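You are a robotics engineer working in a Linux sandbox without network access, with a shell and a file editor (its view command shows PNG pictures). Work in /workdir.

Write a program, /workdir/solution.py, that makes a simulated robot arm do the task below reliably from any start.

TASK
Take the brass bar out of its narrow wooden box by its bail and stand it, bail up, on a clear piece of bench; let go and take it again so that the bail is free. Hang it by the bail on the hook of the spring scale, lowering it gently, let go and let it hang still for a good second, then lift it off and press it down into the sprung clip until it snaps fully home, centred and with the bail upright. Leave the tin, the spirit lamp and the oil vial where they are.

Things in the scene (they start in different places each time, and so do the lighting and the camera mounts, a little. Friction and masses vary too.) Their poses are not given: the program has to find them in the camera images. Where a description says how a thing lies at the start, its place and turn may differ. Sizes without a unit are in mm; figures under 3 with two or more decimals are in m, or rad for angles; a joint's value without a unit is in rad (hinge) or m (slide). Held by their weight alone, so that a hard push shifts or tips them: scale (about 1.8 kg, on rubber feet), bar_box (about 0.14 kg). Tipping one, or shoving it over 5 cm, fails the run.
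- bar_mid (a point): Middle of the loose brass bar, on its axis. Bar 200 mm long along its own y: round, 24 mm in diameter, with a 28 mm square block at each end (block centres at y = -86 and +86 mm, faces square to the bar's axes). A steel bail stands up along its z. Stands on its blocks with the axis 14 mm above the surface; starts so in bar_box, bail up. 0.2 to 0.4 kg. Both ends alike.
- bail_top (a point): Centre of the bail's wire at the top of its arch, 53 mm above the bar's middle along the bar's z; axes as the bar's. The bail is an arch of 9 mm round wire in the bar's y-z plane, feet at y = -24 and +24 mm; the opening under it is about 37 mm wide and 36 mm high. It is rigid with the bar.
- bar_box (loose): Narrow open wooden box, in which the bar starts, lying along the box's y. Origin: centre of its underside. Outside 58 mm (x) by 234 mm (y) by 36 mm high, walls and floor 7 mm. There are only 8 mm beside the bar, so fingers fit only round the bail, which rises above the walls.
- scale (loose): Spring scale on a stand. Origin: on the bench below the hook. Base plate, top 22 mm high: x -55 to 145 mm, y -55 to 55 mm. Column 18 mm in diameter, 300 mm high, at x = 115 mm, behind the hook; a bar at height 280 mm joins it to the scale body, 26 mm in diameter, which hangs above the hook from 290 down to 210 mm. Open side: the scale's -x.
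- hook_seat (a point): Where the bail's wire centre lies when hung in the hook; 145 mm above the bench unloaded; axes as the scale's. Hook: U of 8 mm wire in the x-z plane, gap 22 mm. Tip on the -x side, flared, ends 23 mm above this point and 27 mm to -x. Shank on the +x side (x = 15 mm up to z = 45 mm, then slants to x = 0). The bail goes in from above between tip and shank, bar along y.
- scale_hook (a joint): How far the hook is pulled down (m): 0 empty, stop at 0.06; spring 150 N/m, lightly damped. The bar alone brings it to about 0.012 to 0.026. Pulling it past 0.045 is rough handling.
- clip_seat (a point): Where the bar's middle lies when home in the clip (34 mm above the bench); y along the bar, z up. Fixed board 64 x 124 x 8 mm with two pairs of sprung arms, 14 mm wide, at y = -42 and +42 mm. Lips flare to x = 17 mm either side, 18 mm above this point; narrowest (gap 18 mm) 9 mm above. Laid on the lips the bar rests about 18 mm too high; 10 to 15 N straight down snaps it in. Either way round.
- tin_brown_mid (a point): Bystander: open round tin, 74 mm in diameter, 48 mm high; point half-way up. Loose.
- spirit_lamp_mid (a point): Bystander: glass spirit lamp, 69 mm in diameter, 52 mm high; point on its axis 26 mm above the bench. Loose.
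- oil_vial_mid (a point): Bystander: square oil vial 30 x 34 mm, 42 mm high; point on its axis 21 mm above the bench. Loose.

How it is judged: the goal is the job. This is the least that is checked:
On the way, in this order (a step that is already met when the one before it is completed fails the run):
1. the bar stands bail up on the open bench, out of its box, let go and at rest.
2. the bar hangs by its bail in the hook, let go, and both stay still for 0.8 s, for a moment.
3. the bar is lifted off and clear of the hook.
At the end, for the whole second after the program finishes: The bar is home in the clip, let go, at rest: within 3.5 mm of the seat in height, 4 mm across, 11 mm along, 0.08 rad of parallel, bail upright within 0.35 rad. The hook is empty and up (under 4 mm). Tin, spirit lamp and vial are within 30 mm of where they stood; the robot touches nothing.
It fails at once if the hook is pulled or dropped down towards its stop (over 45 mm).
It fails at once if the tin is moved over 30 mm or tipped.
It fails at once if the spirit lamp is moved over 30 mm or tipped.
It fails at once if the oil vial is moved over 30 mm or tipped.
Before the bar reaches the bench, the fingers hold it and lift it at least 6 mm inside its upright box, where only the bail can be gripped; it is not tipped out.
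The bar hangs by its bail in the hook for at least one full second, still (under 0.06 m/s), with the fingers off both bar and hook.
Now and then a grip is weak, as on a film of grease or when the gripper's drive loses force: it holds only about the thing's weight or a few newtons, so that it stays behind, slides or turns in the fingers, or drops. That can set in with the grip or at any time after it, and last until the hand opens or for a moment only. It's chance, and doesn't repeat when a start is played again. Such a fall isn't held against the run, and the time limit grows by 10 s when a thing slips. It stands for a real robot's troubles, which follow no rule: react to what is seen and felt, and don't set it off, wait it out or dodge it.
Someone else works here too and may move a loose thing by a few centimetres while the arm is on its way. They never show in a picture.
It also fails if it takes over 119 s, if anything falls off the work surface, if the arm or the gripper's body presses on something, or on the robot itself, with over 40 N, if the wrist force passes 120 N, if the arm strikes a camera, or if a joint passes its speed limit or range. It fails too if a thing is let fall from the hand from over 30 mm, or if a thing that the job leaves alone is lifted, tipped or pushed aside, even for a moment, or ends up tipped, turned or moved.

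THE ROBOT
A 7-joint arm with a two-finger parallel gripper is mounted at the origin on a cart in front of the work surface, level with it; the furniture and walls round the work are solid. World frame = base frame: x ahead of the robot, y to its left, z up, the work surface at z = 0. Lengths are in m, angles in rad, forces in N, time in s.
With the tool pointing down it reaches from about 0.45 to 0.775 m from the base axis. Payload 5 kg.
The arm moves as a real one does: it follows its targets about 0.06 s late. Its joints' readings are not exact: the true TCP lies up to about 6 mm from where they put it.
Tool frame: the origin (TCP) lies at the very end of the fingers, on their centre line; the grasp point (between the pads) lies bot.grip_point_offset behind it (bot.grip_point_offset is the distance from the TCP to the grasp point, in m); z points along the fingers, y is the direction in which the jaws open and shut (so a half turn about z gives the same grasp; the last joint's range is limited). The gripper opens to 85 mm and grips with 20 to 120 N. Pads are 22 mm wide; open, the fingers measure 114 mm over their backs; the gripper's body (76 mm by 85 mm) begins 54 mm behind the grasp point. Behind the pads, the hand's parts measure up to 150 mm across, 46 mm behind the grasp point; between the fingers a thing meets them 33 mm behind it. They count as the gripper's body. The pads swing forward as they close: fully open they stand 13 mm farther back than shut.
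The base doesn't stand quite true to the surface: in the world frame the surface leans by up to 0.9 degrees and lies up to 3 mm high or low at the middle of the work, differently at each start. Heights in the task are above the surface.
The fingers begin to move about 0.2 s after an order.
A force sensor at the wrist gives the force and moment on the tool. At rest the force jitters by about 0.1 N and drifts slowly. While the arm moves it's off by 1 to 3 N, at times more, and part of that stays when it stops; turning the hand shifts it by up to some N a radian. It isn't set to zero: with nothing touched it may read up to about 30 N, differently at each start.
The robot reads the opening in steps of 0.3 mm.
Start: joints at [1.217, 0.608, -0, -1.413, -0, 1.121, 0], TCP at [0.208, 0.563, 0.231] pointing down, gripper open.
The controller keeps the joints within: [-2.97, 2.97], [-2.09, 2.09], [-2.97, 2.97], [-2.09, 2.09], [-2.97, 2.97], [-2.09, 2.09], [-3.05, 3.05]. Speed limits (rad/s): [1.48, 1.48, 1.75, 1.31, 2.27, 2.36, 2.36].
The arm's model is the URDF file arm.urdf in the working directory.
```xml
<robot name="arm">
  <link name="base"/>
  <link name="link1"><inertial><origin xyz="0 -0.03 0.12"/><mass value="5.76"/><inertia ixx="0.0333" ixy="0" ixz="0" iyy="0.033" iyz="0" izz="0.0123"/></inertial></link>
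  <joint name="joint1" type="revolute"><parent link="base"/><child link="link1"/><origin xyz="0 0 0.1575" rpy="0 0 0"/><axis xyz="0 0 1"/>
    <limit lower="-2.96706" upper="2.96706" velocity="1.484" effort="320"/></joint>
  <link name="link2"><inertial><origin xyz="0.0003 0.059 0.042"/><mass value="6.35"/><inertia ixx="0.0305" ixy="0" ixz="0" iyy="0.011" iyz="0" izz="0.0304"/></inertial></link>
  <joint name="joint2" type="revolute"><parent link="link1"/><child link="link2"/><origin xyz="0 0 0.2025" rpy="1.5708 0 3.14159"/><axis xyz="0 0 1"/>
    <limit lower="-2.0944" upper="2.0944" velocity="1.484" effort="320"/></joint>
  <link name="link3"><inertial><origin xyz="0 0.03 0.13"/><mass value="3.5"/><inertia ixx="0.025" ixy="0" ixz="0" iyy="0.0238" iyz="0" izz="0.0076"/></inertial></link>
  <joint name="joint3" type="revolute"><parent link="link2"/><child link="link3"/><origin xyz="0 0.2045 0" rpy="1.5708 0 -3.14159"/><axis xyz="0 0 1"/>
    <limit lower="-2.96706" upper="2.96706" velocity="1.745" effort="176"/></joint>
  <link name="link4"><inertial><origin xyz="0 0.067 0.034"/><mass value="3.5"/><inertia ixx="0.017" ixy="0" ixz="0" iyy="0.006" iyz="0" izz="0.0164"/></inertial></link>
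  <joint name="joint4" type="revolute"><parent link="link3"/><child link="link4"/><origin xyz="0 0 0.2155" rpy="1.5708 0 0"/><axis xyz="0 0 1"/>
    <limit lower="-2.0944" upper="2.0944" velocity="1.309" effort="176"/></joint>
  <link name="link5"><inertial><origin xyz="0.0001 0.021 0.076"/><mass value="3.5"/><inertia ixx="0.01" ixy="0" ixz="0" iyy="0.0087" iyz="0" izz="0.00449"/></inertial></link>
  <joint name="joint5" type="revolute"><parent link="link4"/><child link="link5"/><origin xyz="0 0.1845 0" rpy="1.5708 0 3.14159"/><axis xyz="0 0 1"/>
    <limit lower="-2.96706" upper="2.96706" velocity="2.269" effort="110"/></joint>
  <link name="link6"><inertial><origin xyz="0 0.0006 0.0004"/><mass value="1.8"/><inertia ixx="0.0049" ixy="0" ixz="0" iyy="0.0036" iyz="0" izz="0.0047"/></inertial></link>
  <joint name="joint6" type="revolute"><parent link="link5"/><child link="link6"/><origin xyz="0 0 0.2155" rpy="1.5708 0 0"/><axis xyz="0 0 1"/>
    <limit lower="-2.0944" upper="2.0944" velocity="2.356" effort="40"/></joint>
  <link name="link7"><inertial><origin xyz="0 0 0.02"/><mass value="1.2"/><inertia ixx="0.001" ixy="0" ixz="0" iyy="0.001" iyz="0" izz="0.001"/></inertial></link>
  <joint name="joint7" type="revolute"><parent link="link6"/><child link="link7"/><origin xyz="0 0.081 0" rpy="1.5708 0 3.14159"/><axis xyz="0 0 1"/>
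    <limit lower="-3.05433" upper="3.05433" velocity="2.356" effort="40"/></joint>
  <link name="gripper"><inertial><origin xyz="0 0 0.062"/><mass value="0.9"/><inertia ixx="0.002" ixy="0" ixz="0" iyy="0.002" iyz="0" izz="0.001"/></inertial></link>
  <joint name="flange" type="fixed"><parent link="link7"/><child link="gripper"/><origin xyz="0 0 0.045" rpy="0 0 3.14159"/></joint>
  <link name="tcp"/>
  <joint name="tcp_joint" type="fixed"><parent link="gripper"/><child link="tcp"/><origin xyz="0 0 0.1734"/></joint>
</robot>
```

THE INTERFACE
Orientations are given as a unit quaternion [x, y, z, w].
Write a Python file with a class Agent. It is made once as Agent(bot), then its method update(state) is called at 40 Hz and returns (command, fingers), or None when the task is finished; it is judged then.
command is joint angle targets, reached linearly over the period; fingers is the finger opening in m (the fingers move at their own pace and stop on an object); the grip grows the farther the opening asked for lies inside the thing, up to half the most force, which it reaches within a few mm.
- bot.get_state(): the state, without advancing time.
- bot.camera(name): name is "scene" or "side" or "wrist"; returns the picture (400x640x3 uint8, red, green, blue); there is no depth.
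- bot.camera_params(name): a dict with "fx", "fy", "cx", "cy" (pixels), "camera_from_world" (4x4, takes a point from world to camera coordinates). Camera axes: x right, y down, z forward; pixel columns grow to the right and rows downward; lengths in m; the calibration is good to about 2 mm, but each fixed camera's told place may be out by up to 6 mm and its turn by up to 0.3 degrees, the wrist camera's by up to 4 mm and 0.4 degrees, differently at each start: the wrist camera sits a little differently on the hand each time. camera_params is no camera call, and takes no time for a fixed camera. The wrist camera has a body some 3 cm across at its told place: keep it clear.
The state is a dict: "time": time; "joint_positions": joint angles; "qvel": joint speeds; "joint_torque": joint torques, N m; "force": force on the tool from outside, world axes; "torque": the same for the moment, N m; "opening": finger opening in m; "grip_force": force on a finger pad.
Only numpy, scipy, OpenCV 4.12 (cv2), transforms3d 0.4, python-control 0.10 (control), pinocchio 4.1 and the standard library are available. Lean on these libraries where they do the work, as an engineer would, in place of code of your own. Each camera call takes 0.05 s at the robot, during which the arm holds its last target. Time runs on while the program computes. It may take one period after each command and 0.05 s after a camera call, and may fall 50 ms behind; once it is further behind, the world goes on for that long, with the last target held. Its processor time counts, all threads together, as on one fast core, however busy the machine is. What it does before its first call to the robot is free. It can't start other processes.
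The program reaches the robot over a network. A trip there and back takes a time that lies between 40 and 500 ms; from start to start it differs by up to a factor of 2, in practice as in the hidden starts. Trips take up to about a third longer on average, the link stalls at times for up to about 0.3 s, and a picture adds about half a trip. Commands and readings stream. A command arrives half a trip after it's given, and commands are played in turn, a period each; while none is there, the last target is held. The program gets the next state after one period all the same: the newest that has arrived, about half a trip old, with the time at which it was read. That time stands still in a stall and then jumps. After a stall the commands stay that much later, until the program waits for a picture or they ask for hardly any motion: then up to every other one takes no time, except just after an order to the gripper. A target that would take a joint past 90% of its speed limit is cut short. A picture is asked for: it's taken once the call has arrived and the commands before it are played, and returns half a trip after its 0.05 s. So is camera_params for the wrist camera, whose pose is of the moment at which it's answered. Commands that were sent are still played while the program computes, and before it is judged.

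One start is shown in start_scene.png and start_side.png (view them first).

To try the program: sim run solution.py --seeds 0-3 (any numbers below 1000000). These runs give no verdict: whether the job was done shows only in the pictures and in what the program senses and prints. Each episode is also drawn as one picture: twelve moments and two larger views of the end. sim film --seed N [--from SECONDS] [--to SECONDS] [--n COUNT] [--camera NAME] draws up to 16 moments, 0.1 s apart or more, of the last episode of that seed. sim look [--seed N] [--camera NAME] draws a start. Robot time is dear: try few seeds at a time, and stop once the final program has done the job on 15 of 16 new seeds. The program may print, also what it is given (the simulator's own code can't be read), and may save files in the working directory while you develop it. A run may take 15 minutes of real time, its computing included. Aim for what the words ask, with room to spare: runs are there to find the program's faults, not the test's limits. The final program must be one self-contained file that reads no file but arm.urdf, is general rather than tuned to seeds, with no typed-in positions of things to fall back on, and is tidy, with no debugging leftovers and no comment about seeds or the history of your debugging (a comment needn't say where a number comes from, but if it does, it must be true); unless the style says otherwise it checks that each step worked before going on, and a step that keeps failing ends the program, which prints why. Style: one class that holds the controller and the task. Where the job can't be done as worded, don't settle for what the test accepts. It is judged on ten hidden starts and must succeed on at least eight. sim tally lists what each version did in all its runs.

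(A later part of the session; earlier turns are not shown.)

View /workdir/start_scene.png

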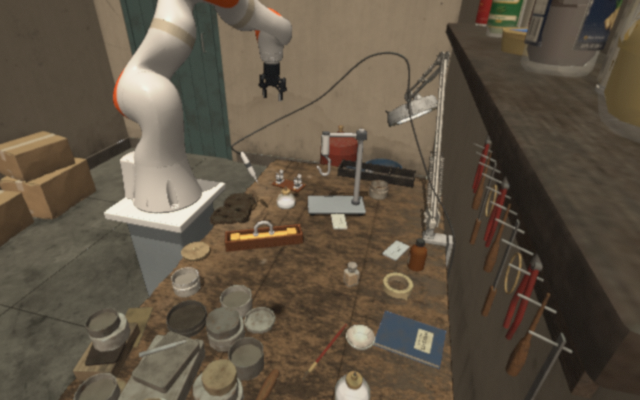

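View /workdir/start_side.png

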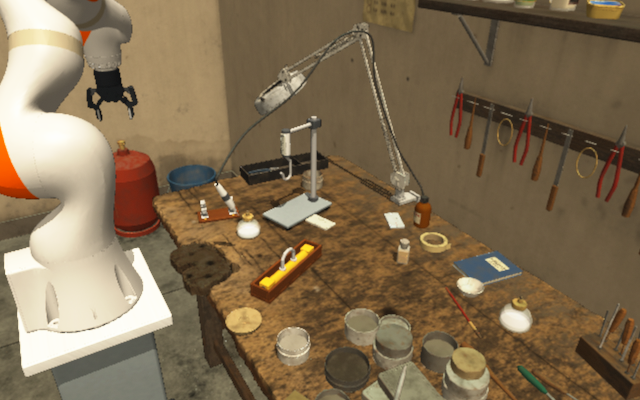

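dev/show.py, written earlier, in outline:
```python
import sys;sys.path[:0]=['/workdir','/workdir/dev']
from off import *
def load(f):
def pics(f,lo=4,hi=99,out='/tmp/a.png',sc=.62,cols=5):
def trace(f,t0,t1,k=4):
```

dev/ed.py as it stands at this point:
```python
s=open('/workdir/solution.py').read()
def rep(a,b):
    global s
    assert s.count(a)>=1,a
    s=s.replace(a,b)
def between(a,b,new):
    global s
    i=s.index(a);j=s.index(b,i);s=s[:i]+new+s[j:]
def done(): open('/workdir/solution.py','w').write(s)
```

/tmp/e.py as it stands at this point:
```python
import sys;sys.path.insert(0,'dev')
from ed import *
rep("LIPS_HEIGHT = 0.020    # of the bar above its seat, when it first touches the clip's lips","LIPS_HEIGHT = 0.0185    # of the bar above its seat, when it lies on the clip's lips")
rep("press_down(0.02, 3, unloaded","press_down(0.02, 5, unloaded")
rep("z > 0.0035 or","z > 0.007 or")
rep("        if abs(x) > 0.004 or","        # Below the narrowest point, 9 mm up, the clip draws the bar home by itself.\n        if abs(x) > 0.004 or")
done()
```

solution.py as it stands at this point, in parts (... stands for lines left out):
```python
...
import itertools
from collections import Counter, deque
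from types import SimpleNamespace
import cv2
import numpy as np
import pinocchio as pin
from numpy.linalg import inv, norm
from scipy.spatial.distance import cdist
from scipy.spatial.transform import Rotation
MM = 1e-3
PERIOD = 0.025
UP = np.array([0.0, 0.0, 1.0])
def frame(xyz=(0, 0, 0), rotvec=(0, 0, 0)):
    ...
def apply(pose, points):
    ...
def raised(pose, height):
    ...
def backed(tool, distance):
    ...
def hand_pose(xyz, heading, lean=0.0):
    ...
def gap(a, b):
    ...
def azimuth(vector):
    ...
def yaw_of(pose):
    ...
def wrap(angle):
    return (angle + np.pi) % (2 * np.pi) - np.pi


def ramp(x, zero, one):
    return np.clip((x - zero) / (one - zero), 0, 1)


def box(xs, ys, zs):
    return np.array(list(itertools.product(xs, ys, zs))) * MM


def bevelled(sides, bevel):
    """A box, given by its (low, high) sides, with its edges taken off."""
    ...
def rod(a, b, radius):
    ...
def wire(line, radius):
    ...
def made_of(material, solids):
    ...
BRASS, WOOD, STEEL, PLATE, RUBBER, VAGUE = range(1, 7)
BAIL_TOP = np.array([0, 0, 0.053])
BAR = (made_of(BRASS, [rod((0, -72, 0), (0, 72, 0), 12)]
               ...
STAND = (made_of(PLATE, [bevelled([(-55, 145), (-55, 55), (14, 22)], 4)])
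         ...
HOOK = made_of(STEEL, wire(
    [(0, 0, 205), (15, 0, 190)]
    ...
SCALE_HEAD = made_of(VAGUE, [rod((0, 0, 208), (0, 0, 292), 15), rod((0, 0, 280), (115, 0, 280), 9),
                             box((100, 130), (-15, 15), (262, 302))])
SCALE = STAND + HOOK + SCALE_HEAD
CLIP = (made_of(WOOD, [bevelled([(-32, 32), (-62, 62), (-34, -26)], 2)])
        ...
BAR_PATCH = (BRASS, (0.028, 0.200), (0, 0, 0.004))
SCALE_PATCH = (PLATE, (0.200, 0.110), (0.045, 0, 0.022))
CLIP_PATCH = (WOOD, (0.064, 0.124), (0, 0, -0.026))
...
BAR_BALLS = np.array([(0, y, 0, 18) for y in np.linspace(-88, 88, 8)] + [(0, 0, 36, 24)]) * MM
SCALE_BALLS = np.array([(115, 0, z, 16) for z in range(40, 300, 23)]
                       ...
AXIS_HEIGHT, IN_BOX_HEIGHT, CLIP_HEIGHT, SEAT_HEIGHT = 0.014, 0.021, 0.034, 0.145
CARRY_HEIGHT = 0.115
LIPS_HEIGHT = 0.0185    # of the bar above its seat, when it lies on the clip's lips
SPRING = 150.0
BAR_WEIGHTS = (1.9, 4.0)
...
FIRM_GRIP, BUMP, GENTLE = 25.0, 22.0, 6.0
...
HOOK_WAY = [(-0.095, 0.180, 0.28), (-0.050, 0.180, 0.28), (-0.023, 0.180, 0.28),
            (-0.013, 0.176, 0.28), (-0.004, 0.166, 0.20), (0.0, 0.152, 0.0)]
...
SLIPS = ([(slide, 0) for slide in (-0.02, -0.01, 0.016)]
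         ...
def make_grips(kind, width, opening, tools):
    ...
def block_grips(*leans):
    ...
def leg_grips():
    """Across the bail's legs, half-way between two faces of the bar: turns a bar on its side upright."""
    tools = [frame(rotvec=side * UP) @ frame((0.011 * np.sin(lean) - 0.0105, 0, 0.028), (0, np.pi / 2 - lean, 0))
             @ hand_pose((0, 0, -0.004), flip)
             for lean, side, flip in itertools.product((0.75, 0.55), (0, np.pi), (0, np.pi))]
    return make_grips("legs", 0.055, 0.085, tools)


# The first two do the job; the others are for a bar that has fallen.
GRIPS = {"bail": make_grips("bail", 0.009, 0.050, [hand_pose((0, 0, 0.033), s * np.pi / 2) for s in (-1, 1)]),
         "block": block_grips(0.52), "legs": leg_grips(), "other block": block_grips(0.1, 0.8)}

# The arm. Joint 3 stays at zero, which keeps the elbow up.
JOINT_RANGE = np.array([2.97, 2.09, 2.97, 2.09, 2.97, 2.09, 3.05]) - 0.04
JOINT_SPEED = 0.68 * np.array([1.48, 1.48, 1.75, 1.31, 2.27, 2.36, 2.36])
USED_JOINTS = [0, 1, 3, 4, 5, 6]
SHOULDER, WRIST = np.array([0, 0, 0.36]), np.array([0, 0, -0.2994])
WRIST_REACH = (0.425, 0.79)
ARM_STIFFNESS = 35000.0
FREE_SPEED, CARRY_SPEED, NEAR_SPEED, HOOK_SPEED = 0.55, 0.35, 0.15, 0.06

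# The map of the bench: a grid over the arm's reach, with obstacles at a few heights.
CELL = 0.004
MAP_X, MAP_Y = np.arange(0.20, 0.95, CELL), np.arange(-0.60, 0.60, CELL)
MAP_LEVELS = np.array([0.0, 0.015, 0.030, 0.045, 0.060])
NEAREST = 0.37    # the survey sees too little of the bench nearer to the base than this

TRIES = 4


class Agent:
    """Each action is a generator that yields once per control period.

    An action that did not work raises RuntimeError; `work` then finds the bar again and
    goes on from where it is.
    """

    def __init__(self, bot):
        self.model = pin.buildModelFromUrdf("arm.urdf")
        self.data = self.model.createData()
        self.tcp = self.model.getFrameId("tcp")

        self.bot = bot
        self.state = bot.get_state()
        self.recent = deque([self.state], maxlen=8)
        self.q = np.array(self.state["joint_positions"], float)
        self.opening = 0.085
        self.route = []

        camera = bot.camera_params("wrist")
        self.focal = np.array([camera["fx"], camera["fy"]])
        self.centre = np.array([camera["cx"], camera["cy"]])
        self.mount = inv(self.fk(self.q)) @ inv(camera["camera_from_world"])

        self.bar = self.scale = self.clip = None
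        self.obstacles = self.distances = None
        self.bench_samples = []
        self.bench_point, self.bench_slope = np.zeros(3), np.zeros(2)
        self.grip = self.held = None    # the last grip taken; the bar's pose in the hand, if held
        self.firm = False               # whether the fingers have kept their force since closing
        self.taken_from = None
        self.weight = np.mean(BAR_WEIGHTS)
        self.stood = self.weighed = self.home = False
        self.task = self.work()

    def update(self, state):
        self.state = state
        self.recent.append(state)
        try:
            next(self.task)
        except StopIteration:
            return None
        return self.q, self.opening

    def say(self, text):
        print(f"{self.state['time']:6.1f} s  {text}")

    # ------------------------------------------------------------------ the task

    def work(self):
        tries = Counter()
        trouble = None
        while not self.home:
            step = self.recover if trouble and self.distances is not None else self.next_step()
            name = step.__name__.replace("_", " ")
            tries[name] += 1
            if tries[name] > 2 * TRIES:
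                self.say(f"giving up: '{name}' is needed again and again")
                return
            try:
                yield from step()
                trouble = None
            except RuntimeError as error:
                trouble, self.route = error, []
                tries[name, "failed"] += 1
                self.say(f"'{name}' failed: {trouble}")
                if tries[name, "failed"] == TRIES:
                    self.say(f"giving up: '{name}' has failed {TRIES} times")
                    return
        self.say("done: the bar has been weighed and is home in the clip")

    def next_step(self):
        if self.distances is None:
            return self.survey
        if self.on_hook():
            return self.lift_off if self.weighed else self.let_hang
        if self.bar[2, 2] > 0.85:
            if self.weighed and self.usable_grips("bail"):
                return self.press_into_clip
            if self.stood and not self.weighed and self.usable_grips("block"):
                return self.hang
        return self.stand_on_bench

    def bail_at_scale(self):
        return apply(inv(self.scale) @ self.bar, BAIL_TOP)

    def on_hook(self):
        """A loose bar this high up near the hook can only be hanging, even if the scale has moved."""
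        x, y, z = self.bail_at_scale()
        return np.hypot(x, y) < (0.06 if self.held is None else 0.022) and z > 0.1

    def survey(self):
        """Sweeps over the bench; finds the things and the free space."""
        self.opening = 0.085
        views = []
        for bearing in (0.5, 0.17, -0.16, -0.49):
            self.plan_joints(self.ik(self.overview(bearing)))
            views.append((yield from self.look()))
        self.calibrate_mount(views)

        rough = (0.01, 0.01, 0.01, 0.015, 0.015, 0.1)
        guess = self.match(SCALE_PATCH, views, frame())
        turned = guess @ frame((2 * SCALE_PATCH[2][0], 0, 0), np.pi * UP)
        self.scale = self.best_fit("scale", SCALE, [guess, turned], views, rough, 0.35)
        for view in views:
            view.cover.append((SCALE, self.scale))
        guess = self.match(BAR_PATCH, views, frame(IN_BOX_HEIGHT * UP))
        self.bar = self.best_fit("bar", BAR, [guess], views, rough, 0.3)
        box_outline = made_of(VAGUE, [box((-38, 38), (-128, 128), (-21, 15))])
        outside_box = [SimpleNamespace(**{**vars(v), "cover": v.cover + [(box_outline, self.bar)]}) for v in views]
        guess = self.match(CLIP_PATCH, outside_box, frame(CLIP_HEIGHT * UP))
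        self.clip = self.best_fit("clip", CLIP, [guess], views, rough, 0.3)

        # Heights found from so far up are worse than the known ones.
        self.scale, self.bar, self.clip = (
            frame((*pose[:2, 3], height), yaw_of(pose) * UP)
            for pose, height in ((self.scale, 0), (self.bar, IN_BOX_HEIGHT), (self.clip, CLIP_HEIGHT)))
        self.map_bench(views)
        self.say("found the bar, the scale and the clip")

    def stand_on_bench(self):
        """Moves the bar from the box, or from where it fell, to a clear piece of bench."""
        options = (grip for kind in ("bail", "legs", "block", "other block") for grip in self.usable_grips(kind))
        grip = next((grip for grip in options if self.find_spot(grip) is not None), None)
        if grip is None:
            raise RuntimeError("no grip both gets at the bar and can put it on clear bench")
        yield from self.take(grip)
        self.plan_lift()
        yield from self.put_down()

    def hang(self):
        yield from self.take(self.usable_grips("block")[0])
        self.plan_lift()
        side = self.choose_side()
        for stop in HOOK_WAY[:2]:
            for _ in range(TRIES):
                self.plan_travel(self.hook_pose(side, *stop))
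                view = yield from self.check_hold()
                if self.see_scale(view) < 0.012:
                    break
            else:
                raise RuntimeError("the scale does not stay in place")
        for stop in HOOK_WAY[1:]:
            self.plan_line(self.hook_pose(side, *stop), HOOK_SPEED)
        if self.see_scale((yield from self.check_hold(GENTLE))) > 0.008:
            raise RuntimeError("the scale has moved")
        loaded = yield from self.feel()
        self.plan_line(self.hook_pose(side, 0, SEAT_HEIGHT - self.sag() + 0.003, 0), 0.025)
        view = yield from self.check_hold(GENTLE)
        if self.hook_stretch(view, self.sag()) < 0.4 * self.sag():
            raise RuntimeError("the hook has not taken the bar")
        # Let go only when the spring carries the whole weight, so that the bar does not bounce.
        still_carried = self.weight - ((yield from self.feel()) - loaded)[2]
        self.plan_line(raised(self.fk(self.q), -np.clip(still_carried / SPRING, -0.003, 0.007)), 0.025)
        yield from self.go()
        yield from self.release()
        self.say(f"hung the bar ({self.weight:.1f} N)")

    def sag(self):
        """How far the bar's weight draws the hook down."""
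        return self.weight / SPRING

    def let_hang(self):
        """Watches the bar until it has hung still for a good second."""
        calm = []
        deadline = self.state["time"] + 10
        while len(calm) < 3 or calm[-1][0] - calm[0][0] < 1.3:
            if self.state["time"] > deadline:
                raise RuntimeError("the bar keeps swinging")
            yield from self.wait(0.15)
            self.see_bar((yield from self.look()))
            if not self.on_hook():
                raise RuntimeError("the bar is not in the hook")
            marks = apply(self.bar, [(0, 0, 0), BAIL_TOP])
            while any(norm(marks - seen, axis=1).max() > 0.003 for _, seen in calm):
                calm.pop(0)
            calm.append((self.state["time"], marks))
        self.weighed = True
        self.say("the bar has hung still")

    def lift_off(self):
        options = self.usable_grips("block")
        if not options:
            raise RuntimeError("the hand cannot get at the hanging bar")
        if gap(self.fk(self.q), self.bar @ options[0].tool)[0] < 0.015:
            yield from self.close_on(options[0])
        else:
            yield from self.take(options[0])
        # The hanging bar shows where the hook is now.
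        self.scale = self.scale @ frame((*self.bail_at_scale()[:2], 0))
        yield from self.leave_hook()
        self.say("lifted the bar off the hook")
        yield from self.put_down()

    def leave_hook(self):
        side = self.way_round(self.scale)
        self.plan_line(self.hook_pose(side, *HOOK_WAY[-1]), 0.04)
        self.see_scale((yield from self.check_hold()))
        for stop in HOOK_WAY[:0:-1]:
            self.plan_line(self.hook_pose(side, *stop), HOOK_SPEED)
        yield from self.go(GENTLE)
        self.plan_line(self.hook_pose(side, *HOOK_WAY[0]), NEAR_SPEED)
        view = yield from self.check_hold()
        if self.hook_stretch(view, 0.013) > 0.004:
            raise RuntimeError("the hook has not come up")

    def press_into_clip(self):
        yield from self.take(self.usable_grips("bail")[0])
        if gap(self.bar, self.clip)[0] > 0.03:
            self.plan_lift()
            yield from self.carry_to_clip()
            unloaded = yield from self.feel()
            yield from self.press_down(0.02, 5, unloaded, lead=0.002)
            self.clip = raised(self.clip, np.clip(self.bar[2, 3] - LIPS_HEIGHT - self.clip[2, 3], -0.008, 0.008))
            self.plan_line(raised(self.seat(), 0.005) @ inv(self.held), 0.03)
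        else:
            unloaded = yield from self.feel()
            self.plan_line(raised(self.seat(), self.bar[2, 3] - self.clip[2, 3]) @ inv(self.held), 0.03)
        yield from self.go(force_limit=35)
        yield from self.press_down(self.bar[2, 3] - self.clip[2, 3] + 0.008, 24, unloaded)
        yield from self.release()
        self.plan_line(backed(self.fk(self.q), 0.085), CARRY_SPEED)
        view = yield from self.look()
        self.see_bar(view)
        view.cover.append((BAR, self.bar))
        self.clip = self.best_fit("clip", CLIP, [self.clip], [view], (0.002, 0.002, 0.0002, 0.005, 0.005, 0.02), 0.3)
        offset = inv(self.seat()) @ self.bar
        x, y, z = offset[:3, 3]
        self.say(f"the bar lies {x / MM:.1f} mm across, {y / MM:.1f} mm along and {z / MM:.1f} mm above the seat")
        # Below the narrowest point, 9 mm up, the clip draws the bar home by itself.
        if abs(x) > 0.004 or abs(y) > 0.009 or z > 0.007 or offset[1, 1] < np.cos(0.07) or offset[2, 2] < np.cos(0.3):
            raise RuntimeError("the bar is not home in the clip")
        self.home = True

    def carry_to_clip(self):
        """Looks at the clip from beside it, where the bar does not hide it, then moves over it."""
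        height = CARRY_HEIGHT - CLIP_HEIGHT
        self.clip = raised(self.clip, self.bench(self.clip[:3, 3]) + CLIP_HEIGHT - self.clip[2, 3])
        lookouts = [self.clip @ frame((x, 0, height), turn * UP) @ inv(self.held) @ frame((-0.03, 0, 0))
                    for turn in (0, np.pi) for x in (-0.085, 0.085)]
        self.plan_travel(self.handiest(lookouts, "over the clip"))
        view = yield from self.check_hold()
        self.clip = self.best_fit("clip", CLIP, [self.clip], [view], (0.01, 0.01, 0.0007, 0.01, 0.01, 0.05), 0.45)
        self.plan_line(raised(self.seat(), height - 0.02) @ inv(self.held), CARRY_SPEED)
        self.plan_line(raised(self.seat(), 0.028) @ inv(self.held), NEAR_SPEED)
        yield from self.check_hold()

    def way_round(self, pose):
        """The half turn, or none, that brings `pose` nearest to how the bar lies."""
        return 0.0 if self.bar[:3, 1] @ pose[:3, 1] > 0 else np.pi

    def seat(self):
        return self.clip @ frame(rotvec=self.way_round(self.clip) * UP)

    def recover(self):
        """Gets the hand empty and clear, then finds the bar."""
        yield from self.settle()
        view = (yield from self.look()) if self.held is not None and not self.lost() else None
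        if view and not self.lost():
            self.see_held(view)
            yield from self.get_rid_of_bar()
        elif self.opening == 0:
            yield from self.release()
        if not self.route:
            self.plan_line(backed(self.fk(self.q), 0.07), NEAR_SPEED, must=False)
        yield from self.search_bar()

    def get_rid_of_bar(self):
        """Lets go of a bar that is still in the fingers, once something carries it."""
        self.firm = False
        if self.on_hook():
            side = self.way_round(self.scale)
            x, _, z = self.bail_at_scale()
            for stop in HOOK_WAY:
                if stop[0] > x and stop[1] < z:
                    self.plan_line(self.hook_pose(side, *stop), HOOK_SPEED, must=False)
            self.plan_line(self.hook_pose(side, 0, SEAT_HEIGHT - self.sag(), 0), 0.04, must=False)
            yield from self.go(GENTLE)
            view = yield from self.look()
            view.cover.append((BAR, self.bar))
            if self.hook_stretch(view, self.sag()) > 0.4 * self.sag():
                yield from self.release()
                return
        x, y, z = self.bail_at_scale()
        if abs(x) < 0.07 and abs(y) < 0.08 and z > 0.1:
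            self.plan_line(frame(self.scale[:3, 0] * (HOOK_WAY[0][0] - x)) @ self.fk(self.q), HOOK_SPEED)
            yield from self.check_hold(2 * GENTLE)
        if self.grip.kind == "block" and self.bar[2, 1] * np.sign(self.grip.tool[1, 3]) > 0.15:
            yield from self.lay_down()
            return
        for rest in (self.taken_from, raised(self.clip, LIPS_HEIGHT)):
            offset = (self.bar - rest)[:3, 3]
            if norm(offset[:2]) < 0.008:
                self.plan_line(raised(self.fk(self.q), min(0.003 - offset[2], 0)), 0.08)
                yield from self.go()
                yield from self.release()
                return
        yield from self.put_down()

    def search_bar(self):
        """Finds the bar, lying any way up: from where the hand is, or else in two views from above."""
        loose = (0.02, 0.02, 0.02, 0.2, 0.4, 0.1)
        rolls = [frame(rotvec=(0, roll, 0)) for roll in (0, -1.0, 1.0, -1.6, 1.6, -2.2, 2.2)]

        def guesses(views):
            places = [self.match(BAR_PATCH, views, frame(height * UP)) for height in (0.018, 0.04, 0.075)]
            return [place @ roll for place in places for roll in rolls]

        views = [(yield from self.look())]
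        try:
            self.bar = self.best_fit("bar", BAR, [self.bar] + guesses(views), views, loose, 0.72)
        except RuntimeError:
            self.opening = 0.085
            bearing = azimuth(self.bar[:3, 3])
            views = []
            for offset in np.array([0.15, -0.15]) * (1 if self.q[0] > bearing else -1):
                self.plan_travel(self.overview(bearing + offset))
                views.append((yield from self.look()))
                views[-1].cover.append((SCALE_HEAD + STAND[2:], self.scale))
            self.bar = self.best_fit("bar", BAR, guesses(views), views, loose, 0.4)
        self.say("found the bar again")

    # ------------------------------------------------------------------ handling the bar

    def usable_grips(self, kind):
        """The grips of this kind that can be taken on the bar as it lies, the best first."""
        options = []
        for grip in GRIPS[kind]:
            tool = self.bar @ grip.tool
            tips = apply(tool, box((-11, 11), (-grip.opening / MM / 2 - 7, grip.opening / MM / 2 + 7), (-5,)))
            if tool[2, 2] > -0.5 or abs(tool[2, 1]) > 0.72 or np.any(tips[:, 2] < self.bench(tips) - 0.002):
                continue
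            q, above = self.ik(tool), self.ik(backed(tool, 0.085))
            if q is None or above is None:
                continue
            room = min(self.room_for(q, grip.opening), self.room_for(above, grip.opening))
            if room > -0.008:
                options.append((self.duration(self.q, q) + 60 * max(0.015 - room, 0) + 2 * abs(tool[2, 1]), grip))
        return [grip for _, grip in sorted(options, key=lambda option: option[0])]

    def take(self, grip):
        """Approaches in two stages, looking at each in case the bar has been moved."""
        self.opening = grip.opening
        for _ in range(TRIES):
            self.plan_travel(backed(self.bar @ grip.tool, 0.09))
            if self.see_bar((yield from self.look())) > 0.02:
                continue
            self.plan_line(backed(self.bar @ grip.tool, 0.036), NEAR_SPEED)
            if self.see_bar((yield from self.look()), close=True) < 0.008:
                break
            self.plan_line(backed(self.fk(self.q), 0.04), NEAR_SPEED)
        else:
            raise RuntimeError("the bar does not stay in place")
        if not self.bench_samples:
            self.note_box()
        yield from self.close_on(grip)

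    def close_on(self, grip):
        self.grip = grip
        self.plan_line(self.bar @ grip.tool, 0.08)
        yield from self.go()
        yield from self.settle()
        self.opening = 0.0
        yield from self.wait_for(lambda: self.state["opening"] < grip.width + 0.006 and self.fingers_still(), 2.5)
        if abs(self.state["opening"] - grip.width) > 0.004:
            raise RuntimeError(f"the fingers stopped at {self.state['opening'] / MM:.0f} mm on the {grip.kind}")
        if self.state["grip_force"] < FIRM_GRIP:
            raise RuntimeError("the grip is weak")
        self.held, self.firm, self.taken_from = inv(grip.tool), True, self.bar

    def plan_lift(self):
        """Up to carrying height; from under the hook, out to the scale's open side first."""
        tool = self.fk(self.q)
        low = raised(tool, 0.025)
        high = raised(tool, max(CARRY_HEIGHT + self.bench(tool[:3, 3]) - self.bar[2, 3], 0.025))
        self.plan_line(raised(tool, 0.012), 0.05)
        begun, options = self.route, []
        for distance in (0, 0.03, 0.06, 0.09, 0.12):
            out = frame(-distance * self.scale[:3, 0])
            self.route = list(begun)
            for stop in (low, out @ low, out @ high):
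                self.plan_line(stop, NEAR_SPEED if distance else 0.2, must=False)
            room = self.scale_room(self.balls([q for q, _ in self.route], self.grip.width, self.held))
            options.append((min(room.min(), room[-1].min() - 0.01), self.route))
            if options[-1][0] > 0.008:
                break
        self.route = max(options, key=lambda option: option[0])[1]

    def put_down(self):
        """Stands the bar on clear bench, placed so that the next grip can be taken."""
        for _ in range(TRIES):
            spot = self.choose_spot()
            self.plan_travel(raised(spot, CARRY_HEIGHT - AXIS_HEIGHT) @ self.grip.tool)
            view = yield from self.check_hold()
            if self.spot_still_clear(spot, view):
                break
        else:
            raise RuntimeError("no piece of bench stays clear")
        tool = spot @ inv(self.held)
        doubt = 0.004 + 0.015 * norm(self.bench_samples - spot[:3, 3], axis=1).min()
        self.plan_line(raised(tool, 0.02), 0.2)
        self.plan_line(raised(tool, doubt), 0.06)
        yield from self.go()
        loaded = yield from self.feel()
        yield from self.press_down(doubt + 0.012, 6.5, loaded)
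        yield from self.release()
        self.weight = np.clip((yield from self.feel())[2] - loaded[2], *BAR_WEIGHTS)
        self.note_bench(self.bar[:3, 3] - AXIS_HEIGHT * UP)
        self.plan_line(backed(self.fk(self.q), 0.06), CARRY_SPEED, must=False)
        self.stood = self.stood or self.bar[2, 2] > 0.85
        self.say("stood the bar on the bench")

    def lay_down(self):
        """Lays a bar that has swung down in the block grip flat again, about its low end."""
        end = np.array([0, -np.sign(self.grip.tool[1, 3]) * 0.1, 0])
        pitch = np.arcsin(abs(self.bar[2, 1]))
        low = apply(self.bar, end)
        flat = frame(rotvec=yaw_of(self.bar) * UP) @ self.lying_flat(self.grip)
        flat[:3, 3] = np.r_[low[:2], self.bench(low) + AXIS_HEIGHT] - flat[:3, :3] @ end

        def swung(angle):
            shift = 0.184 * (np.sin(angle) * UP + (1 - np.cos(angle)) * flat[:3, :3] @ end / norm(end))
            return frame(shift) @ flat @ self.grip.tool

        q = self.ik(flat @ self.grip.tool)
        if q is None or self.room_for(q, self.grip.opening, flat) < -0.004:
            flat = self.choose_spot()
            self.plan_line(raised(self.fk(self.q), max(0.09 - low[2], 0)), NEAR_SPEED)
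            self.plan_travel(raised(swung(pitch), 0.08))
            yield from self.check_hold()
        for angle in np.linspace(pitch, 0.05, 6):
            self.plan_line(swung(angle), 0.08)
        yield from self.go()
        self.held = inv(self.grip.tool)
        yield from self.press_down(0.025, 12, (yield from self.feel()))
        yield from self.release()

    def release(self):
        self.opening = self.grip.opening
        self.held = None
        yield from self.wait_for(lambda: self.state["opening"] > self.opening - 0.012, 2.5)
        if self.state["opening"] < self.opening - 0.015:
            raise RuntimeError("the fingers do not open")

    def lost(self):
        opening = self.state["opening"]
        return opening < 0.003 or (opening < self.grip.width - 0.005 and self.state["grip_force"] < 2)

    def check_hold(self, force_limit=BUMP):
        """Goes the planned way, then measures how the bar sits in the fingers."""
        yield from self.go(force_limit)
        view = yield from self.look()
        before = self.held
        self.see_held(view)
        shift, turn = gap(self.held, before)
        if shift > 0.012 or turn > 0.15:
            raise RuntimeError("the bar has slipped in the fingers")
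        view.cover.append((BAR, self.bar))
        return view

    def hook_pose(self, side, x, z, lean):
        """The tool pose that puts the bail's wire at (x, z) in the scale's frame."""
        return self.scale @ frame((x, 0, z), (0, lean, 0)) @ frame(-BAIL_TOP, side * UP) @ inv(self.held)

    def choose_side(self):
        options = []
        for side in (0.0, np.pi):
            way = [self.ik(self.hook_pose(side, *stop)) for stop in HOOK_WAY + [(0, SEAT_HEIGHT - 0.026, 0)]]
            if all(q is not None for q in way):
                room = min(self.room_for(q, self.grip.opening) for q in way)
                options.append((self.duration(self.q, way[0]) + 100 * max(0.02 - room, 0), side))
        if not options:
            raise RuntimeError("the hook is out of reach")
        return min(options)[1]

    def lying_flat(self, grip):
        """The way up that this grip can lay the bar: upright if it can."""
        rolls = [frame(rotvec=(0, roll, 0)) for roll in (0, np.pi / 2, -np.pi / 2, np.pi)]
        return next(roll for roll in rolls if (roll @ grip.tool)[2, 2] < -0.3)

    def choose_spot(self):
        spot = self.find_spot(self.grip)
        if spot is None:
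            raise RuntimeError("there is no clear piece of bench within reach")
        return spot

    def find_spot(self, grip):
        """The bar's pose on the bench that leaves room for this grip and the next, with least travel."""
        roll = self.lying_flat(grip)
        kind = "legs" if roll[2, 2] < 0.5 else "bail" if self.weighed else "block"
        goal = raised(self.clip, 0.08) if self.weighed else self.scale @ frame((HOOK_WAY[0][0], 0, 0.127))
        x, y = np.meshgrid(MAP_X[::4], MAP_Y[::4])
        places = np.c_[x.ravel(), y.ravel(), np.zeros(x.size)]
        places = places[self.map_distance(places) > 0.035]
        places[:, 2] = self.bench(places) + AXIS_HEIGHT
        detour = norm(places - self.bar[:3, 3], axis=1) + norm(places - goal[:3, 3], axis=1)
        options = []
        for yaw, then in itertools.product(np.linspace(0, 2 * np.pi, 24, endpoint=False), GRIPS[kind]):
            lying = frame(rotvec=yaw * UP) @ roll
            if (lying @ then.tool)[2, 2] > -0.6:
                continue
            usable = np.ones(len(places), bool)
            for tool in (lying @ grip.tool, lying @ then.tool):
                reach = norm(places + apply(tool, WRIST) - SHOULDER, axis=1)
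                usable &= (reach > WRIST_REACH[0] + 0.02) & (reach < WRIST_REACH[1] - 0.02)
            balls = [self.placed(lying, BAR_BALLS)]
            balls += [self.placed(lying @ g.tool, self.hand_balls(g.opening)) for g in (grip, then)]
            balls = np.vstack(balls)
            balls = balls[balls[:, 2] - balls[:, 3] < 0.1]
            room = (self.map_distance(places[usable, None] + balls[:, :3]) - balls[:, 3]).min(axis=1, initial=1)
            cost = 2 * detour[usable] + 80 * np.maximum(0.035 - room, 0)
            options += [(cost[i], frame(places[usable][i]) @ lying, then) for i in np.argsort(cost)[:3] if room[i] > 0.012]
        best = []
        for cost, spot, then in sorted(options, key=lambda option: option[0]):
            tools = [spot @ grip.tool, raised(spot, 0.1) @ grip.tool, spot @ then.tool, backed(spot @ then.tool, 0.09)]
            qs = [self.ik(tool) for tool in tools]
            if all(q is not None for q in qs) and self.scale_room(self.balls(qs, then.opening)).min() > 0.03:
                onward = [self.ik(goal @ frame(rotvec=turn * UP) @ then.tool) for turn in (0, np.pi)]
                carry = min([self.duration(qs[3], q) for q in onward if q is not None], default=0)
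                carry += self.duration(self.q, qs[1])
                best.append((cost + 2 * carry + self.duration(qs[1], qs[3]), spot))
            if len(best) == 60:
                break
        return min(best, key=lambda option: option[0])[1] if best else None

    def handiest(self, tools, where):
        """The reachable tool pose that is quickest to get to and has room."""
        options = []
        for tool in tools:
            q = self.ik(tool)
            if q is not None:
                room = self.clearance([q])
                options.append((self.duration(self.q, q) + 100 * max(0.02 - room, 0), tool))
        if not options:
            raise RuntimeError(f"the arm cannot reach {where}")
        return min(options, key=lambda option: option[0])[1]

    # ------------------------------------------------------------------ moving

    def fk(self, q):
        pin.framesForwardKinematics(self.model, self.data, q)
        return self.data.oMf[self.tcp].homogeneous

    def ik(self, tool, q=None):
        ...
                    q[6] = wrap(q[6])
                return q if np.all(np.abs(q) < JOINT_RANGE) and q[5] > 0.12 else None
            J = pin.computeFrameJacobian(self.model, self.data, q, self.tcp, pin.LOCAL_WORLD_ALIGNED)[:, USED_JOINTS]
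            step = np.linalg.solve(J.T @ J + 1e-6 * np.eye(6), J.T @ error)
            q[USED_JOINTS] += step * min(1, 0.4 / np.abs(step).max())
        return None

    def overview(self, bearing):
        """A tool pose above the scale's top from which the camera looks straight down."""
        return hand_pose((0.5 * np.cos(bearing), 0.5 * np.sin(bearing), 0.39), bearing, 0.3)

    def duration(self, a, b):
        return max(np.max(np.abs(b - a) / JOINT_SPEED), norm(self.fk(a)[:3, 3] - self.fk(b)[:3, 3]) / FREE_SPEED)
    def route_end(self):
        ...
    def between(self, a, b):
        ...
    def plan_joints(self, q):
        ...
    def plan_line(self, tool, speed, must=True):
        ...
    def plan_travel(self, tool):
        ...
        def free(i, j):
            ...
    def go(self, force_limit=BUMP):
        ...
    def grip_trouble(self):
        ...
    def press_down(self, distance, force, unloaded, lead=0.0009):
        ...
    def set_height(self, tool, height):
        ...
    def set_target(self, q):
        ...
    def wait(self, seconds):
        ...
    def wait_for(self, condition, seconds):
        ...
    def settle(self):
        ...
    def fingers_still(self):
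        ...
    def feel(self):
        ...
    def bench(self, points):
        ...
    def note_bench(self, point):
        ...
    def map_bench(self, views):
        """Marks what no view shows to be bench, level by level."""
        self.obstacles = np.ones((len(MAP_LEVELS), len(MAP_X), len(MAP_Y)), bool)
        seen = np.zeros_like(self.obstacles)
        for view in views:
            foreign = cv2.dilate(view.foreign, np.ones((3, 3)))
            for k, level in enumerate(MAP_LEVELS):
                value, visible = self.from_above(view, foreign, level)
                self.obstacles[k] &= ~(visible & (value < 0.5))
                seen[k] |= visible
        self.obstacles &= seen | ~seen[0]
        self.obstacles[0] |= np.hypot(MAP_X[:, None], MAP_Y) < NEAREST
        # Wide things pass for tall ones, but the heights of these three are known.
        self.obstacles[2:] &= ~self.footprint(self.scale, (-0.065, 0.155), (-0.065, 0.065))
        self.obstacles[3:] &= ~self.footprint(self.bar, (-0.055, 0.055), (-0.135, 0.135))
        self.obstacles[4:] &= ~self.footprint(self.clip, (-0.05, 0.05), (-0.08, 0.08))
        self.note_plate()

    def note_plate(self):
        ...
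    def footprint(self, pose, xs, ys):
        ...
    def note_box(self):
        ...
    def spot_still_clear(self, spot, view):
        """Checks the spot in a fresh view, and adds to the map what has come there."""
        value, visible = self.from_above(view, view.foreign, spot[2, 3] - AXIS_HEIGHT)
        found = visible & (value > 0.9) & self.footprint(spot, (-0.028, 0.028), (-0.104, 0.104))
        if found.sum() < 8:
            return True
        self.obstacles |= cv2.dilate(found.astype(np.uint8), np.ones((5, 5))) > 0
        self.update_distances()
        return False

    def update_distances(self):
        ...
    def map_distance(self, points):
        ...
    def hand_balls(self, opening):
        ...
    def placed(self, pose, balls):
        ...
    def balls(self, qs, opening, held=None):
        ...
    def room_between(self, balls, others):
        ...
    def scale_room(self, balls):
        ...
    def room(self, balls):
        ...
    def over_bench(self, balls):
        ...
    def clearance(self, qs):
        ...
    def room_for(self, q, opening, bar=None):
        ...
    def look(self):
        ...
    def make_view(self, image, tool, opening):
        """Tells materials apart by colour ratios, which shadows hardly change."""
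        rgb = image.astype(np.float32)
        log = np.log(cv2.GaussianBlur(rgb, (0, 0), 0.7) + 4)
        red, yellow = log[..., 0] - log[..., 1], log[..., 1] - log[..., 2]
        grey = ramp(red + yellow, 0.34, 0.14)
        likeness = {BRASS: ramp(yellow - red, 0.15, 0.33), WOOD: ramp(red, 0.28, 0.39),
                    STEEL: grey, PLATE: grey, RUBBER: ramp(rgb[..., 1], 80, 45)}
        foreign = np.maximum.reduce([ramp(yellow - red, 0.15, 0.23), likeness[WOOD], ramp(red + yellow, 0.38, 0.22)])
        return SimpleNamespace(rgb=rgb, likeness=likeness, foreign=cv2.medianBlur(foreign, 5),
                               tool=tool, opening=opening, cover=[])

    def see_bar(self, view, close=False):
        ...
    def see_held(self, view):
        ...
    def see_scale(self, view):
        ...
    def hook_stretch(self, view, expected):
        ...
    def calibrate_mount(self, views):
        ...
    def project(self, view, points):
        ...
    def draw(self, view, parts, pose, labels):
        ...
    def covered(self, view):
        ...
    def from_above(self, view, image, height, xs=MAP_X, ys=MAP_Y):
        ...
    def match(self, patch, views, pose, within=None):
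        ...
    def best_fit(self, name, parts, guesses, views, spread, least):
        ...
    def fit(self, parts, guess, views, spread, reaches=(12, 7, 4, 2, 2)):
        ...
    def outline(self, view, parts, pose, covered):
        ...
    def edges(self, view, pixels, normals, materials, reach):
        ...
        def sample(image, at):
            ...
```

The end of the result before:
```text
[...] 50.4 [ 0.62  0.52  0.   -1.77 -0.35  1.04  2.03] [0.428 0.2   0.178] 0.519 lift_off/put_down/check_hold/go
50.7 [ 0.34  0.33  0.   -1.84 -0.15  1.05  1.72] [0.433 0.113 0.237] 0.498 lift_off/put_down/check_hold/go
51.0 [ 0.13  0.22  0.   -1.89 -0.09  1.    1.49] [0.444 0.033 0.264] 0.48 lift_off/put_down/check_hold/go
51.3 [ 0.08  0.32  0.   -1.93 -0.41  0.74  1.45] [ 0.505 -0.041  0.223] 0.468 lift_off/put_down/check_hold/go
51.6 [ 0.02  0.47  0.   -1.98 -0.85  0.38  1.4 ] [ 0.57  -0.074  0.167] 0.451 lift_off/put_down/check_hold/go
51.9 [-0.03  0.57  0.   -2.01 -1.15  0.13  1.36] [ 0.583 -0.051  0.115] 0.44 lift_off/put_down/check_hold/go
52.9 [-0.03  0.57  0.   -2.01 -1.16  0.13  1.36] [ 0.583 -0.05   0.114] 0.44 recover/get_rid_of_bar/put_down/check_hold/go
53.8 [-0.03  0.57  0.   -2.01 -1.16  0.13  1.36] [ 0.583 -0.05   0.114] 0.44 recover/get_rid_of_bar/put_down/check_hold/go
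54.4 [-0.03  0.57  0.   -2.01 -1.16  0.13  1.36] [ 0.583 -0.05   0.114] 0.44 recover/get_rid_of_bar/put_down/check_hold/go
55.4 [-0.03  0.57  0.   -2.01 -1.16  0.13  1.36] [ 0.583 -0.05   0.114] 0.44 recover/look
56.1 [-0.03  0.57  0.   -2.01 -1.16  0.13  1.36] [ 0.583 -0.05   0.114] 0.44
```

```bash
cd /workdir && python dev/show.py pics r20669511 23 27 "'/tmp/a.png'" 1 2 >/dev/null; python - <<'E'
import sys;sys.path[:0]=['/workdir','/workdir/dev']
from show import *
a,d=load('data/r20669511.pkl');a.obstacles=d['obs']
save('/tmp/b.png',mapim(a,[(x['pose'],(0,255,0)) for x in d['F'] if x['n']=='BAR' and x['views'][0] in (24,25,26)]))
E
```

View /tmp/a.png

View /tmp/b.png

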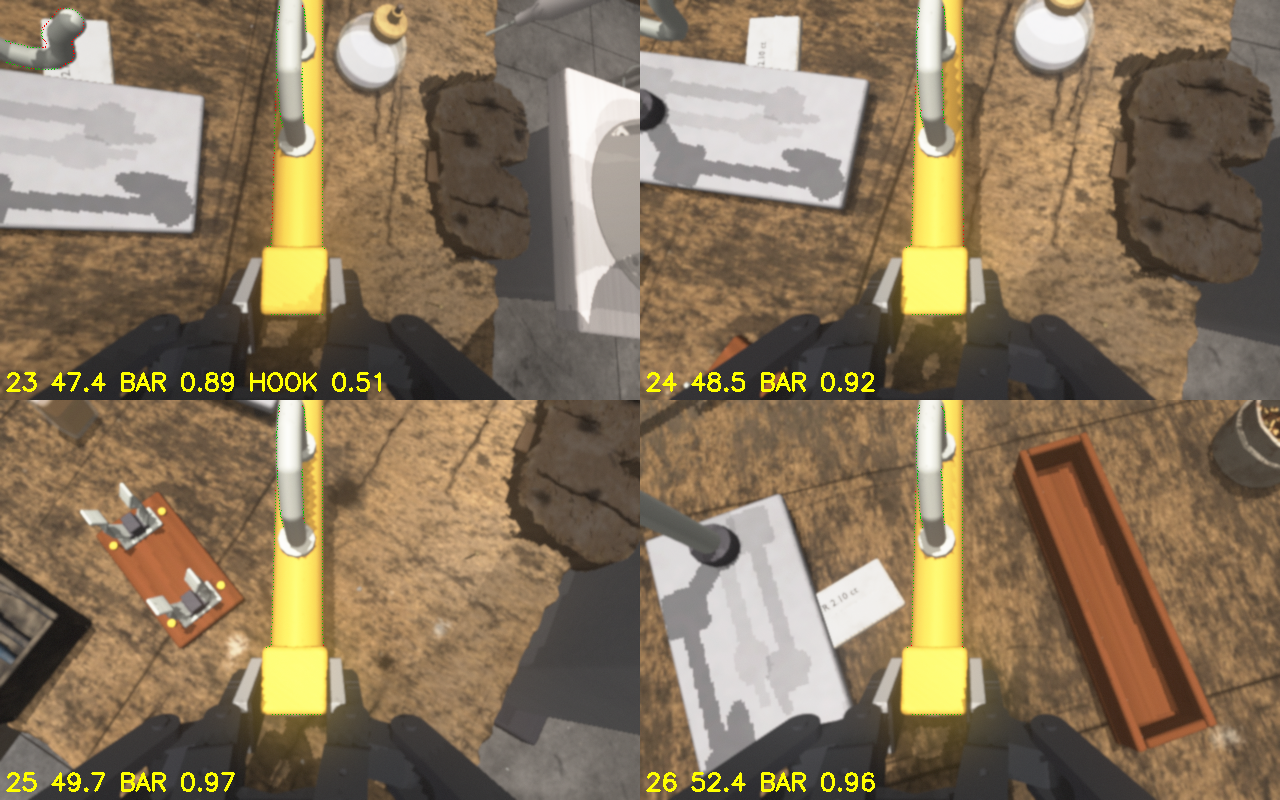

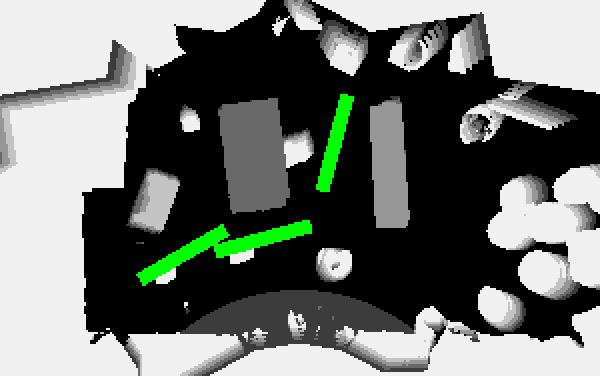

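```bash
cd /workdir && grep -n "handiest\|foreign" solution.py; cat > /tmp/e.py <<'E'
import sys;sys.path.insert(0,'/workdir/dev')
import ed
from ed import *
rep('''        lookouts = [self.clip @ frame((x, 0, height), turn * UP) @ inv(self.held) @ frame((-0.03, 0, 0))
                    for turn in (0, np.pi) for x in (-0.085, 0.085)]
        self.plan_travel(self.handiest(lookouts, "over the clip"))
''','''        options = []
        for turn, x in itertools.product((0, np.pi), (-0.085, 0.085)):
            lookout = self.clip @ frame((x, 0, height), turn * UP) @ inv(self.held) @ frame((-0.03, 0, 0))
            q = self.ik(lookout)
            if q is not None and self.at_ease(self.ik(self.clip @ frame(rotvec=turn * UP) @ inv(self.held), q)):
                options.append((self.duration(self.q, q) + 100 * max(0.02 - self.clearance([q]), 0), lookout))
        if not options:
            raise RuntimeError("the clip is out of reach")
        self.plan_travel(cheapest(options))
''')
between('    def handiest(','    # ------------------------------------------------------------------ moving','')
rep('''def box(xs, ys, zs):''','''def cheapest(options):
    """The choice with the least cost, from (cost, choice) pairs."""
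    return min(options, key=lambda option: option[0])[1]


def box(xs, ys, zs):''')
rep("return min(best, key=lambda option: option[0])[1] if best else None","return cheapest(best) if best else None")
rep("        return min(options)[1]\n","        return cheapest(options)\n")
rep("if all(q is not None for q in qs) and self.scale_room","if all(map(self.at_ease, qs)) and self.scale_room")
rep('''    def overview(self, bearing):''','''    def at_ease(self, q):
        """Whether the arm can go a little way in any direction: away from its limits, the wrist well bent."""
        return q is not None and np.all(np.abs(q) < JOINT_RANGE - 0.04) and q[5] > 0.35

    def overview(self, bearing):''')
rep('''        foreign = np.maximum.reduce([ramp(yellow - red, 0.15, 0.23), likeness[WOOD], ramp(red + yellow, 0.38, 0.22)])
        return SimpleNamespace(rgb=rgb, likeness=likeness, foreign=cv2.medianBlur(foreign, 5),
                               tool=tool, opening=opening, cover=[])
''','''        return SimpleNamespace(rgb=rgb, likeness=likeness, tool=tool, opening=opening, cover=[],
                               yellowish=ramp(yellow - red, 0.15, 0.23),
                               red_or_grey=np.maximum(likeness[WOOD], ramp(red + yellow, 0.38, 0.22)))
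''')
rep("            foreign = cv2.dilate(view.foreign, np.ones((3, 3)))\n","            foreign = cv2.dilate(cv2.medianBlur(np.maximum(view.yellowish, view.red_or_grey), 5), np.ones((3, 3)))\n")
rep('''        """Checks the spot in a fresh view, and adds to the map what has come there."""
        value, visible = self.from_above(view, view.foreign, spot[2, 3] - AXIS_HEIGHT)
''','''        """Checks the spot in a fresh view, and adds to the map what has come there.

        Yellow does not count here: the bar in the hand spreads a yellow glow over the picture.
        """
        value, visible = self.from_above(view, cv2.medianBlur(view.red_or_grey, 5), spot[2, 3] - AXIS_HEIGHT)
''')
done()
E
python /tmp/e.py; awk 'length>120{print FILENAME":"NR": "length}' solution.py; python dev/fallen.py
```

```text
440:        self.plan_travel(self.handiest(lookouts, "over the clip"))
725:    def handiest(self, tools, where):
955:            foreign = cv2.dilate(view.foreign, np.ones((3, 3)))
957:                value, visible = self.from_above(view, foreign, level)
985:        value, visible = self.from_above(view, view.foreign, spot[2, 3] - AXIS_HEIGHT)
1070:        foreign = np.maximum.reduce([ramp(yellow - red, 0.15, 0.23), likeness[WOOD], ramp(red + yellow, 0.38, 0.22)])
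1071:        return SimpleNamespace(rgb=rgb, likeness=likeness, foreign=cv2.medianBlur(foreign, 5),
solution.py:722: 123
solution.py:817: 126
solution.py:1097: 122
solution.py:1154: 129
solution.py:1182: 123
solution.py:1241: 122
('bench', 'side', 'block') 40
('bench', 'side', 'legs') 16
('bench', 'side', 'legs!') 1
('bench', 'side', 'none') 2
('bench', 'side', 'other block') 6
('bench', 'up', 'bail') 30
('bench', 'up', 'block') 2
('plate', 'side', 'block') 32
('plate', 'side', 'legs') 3
('plate', 'side', 'legs! there is no clear way') 1
('plate', 'side', 'none') 5
('plate', 'up', 'block') 15
('plate', 'up', 'none') 2
```

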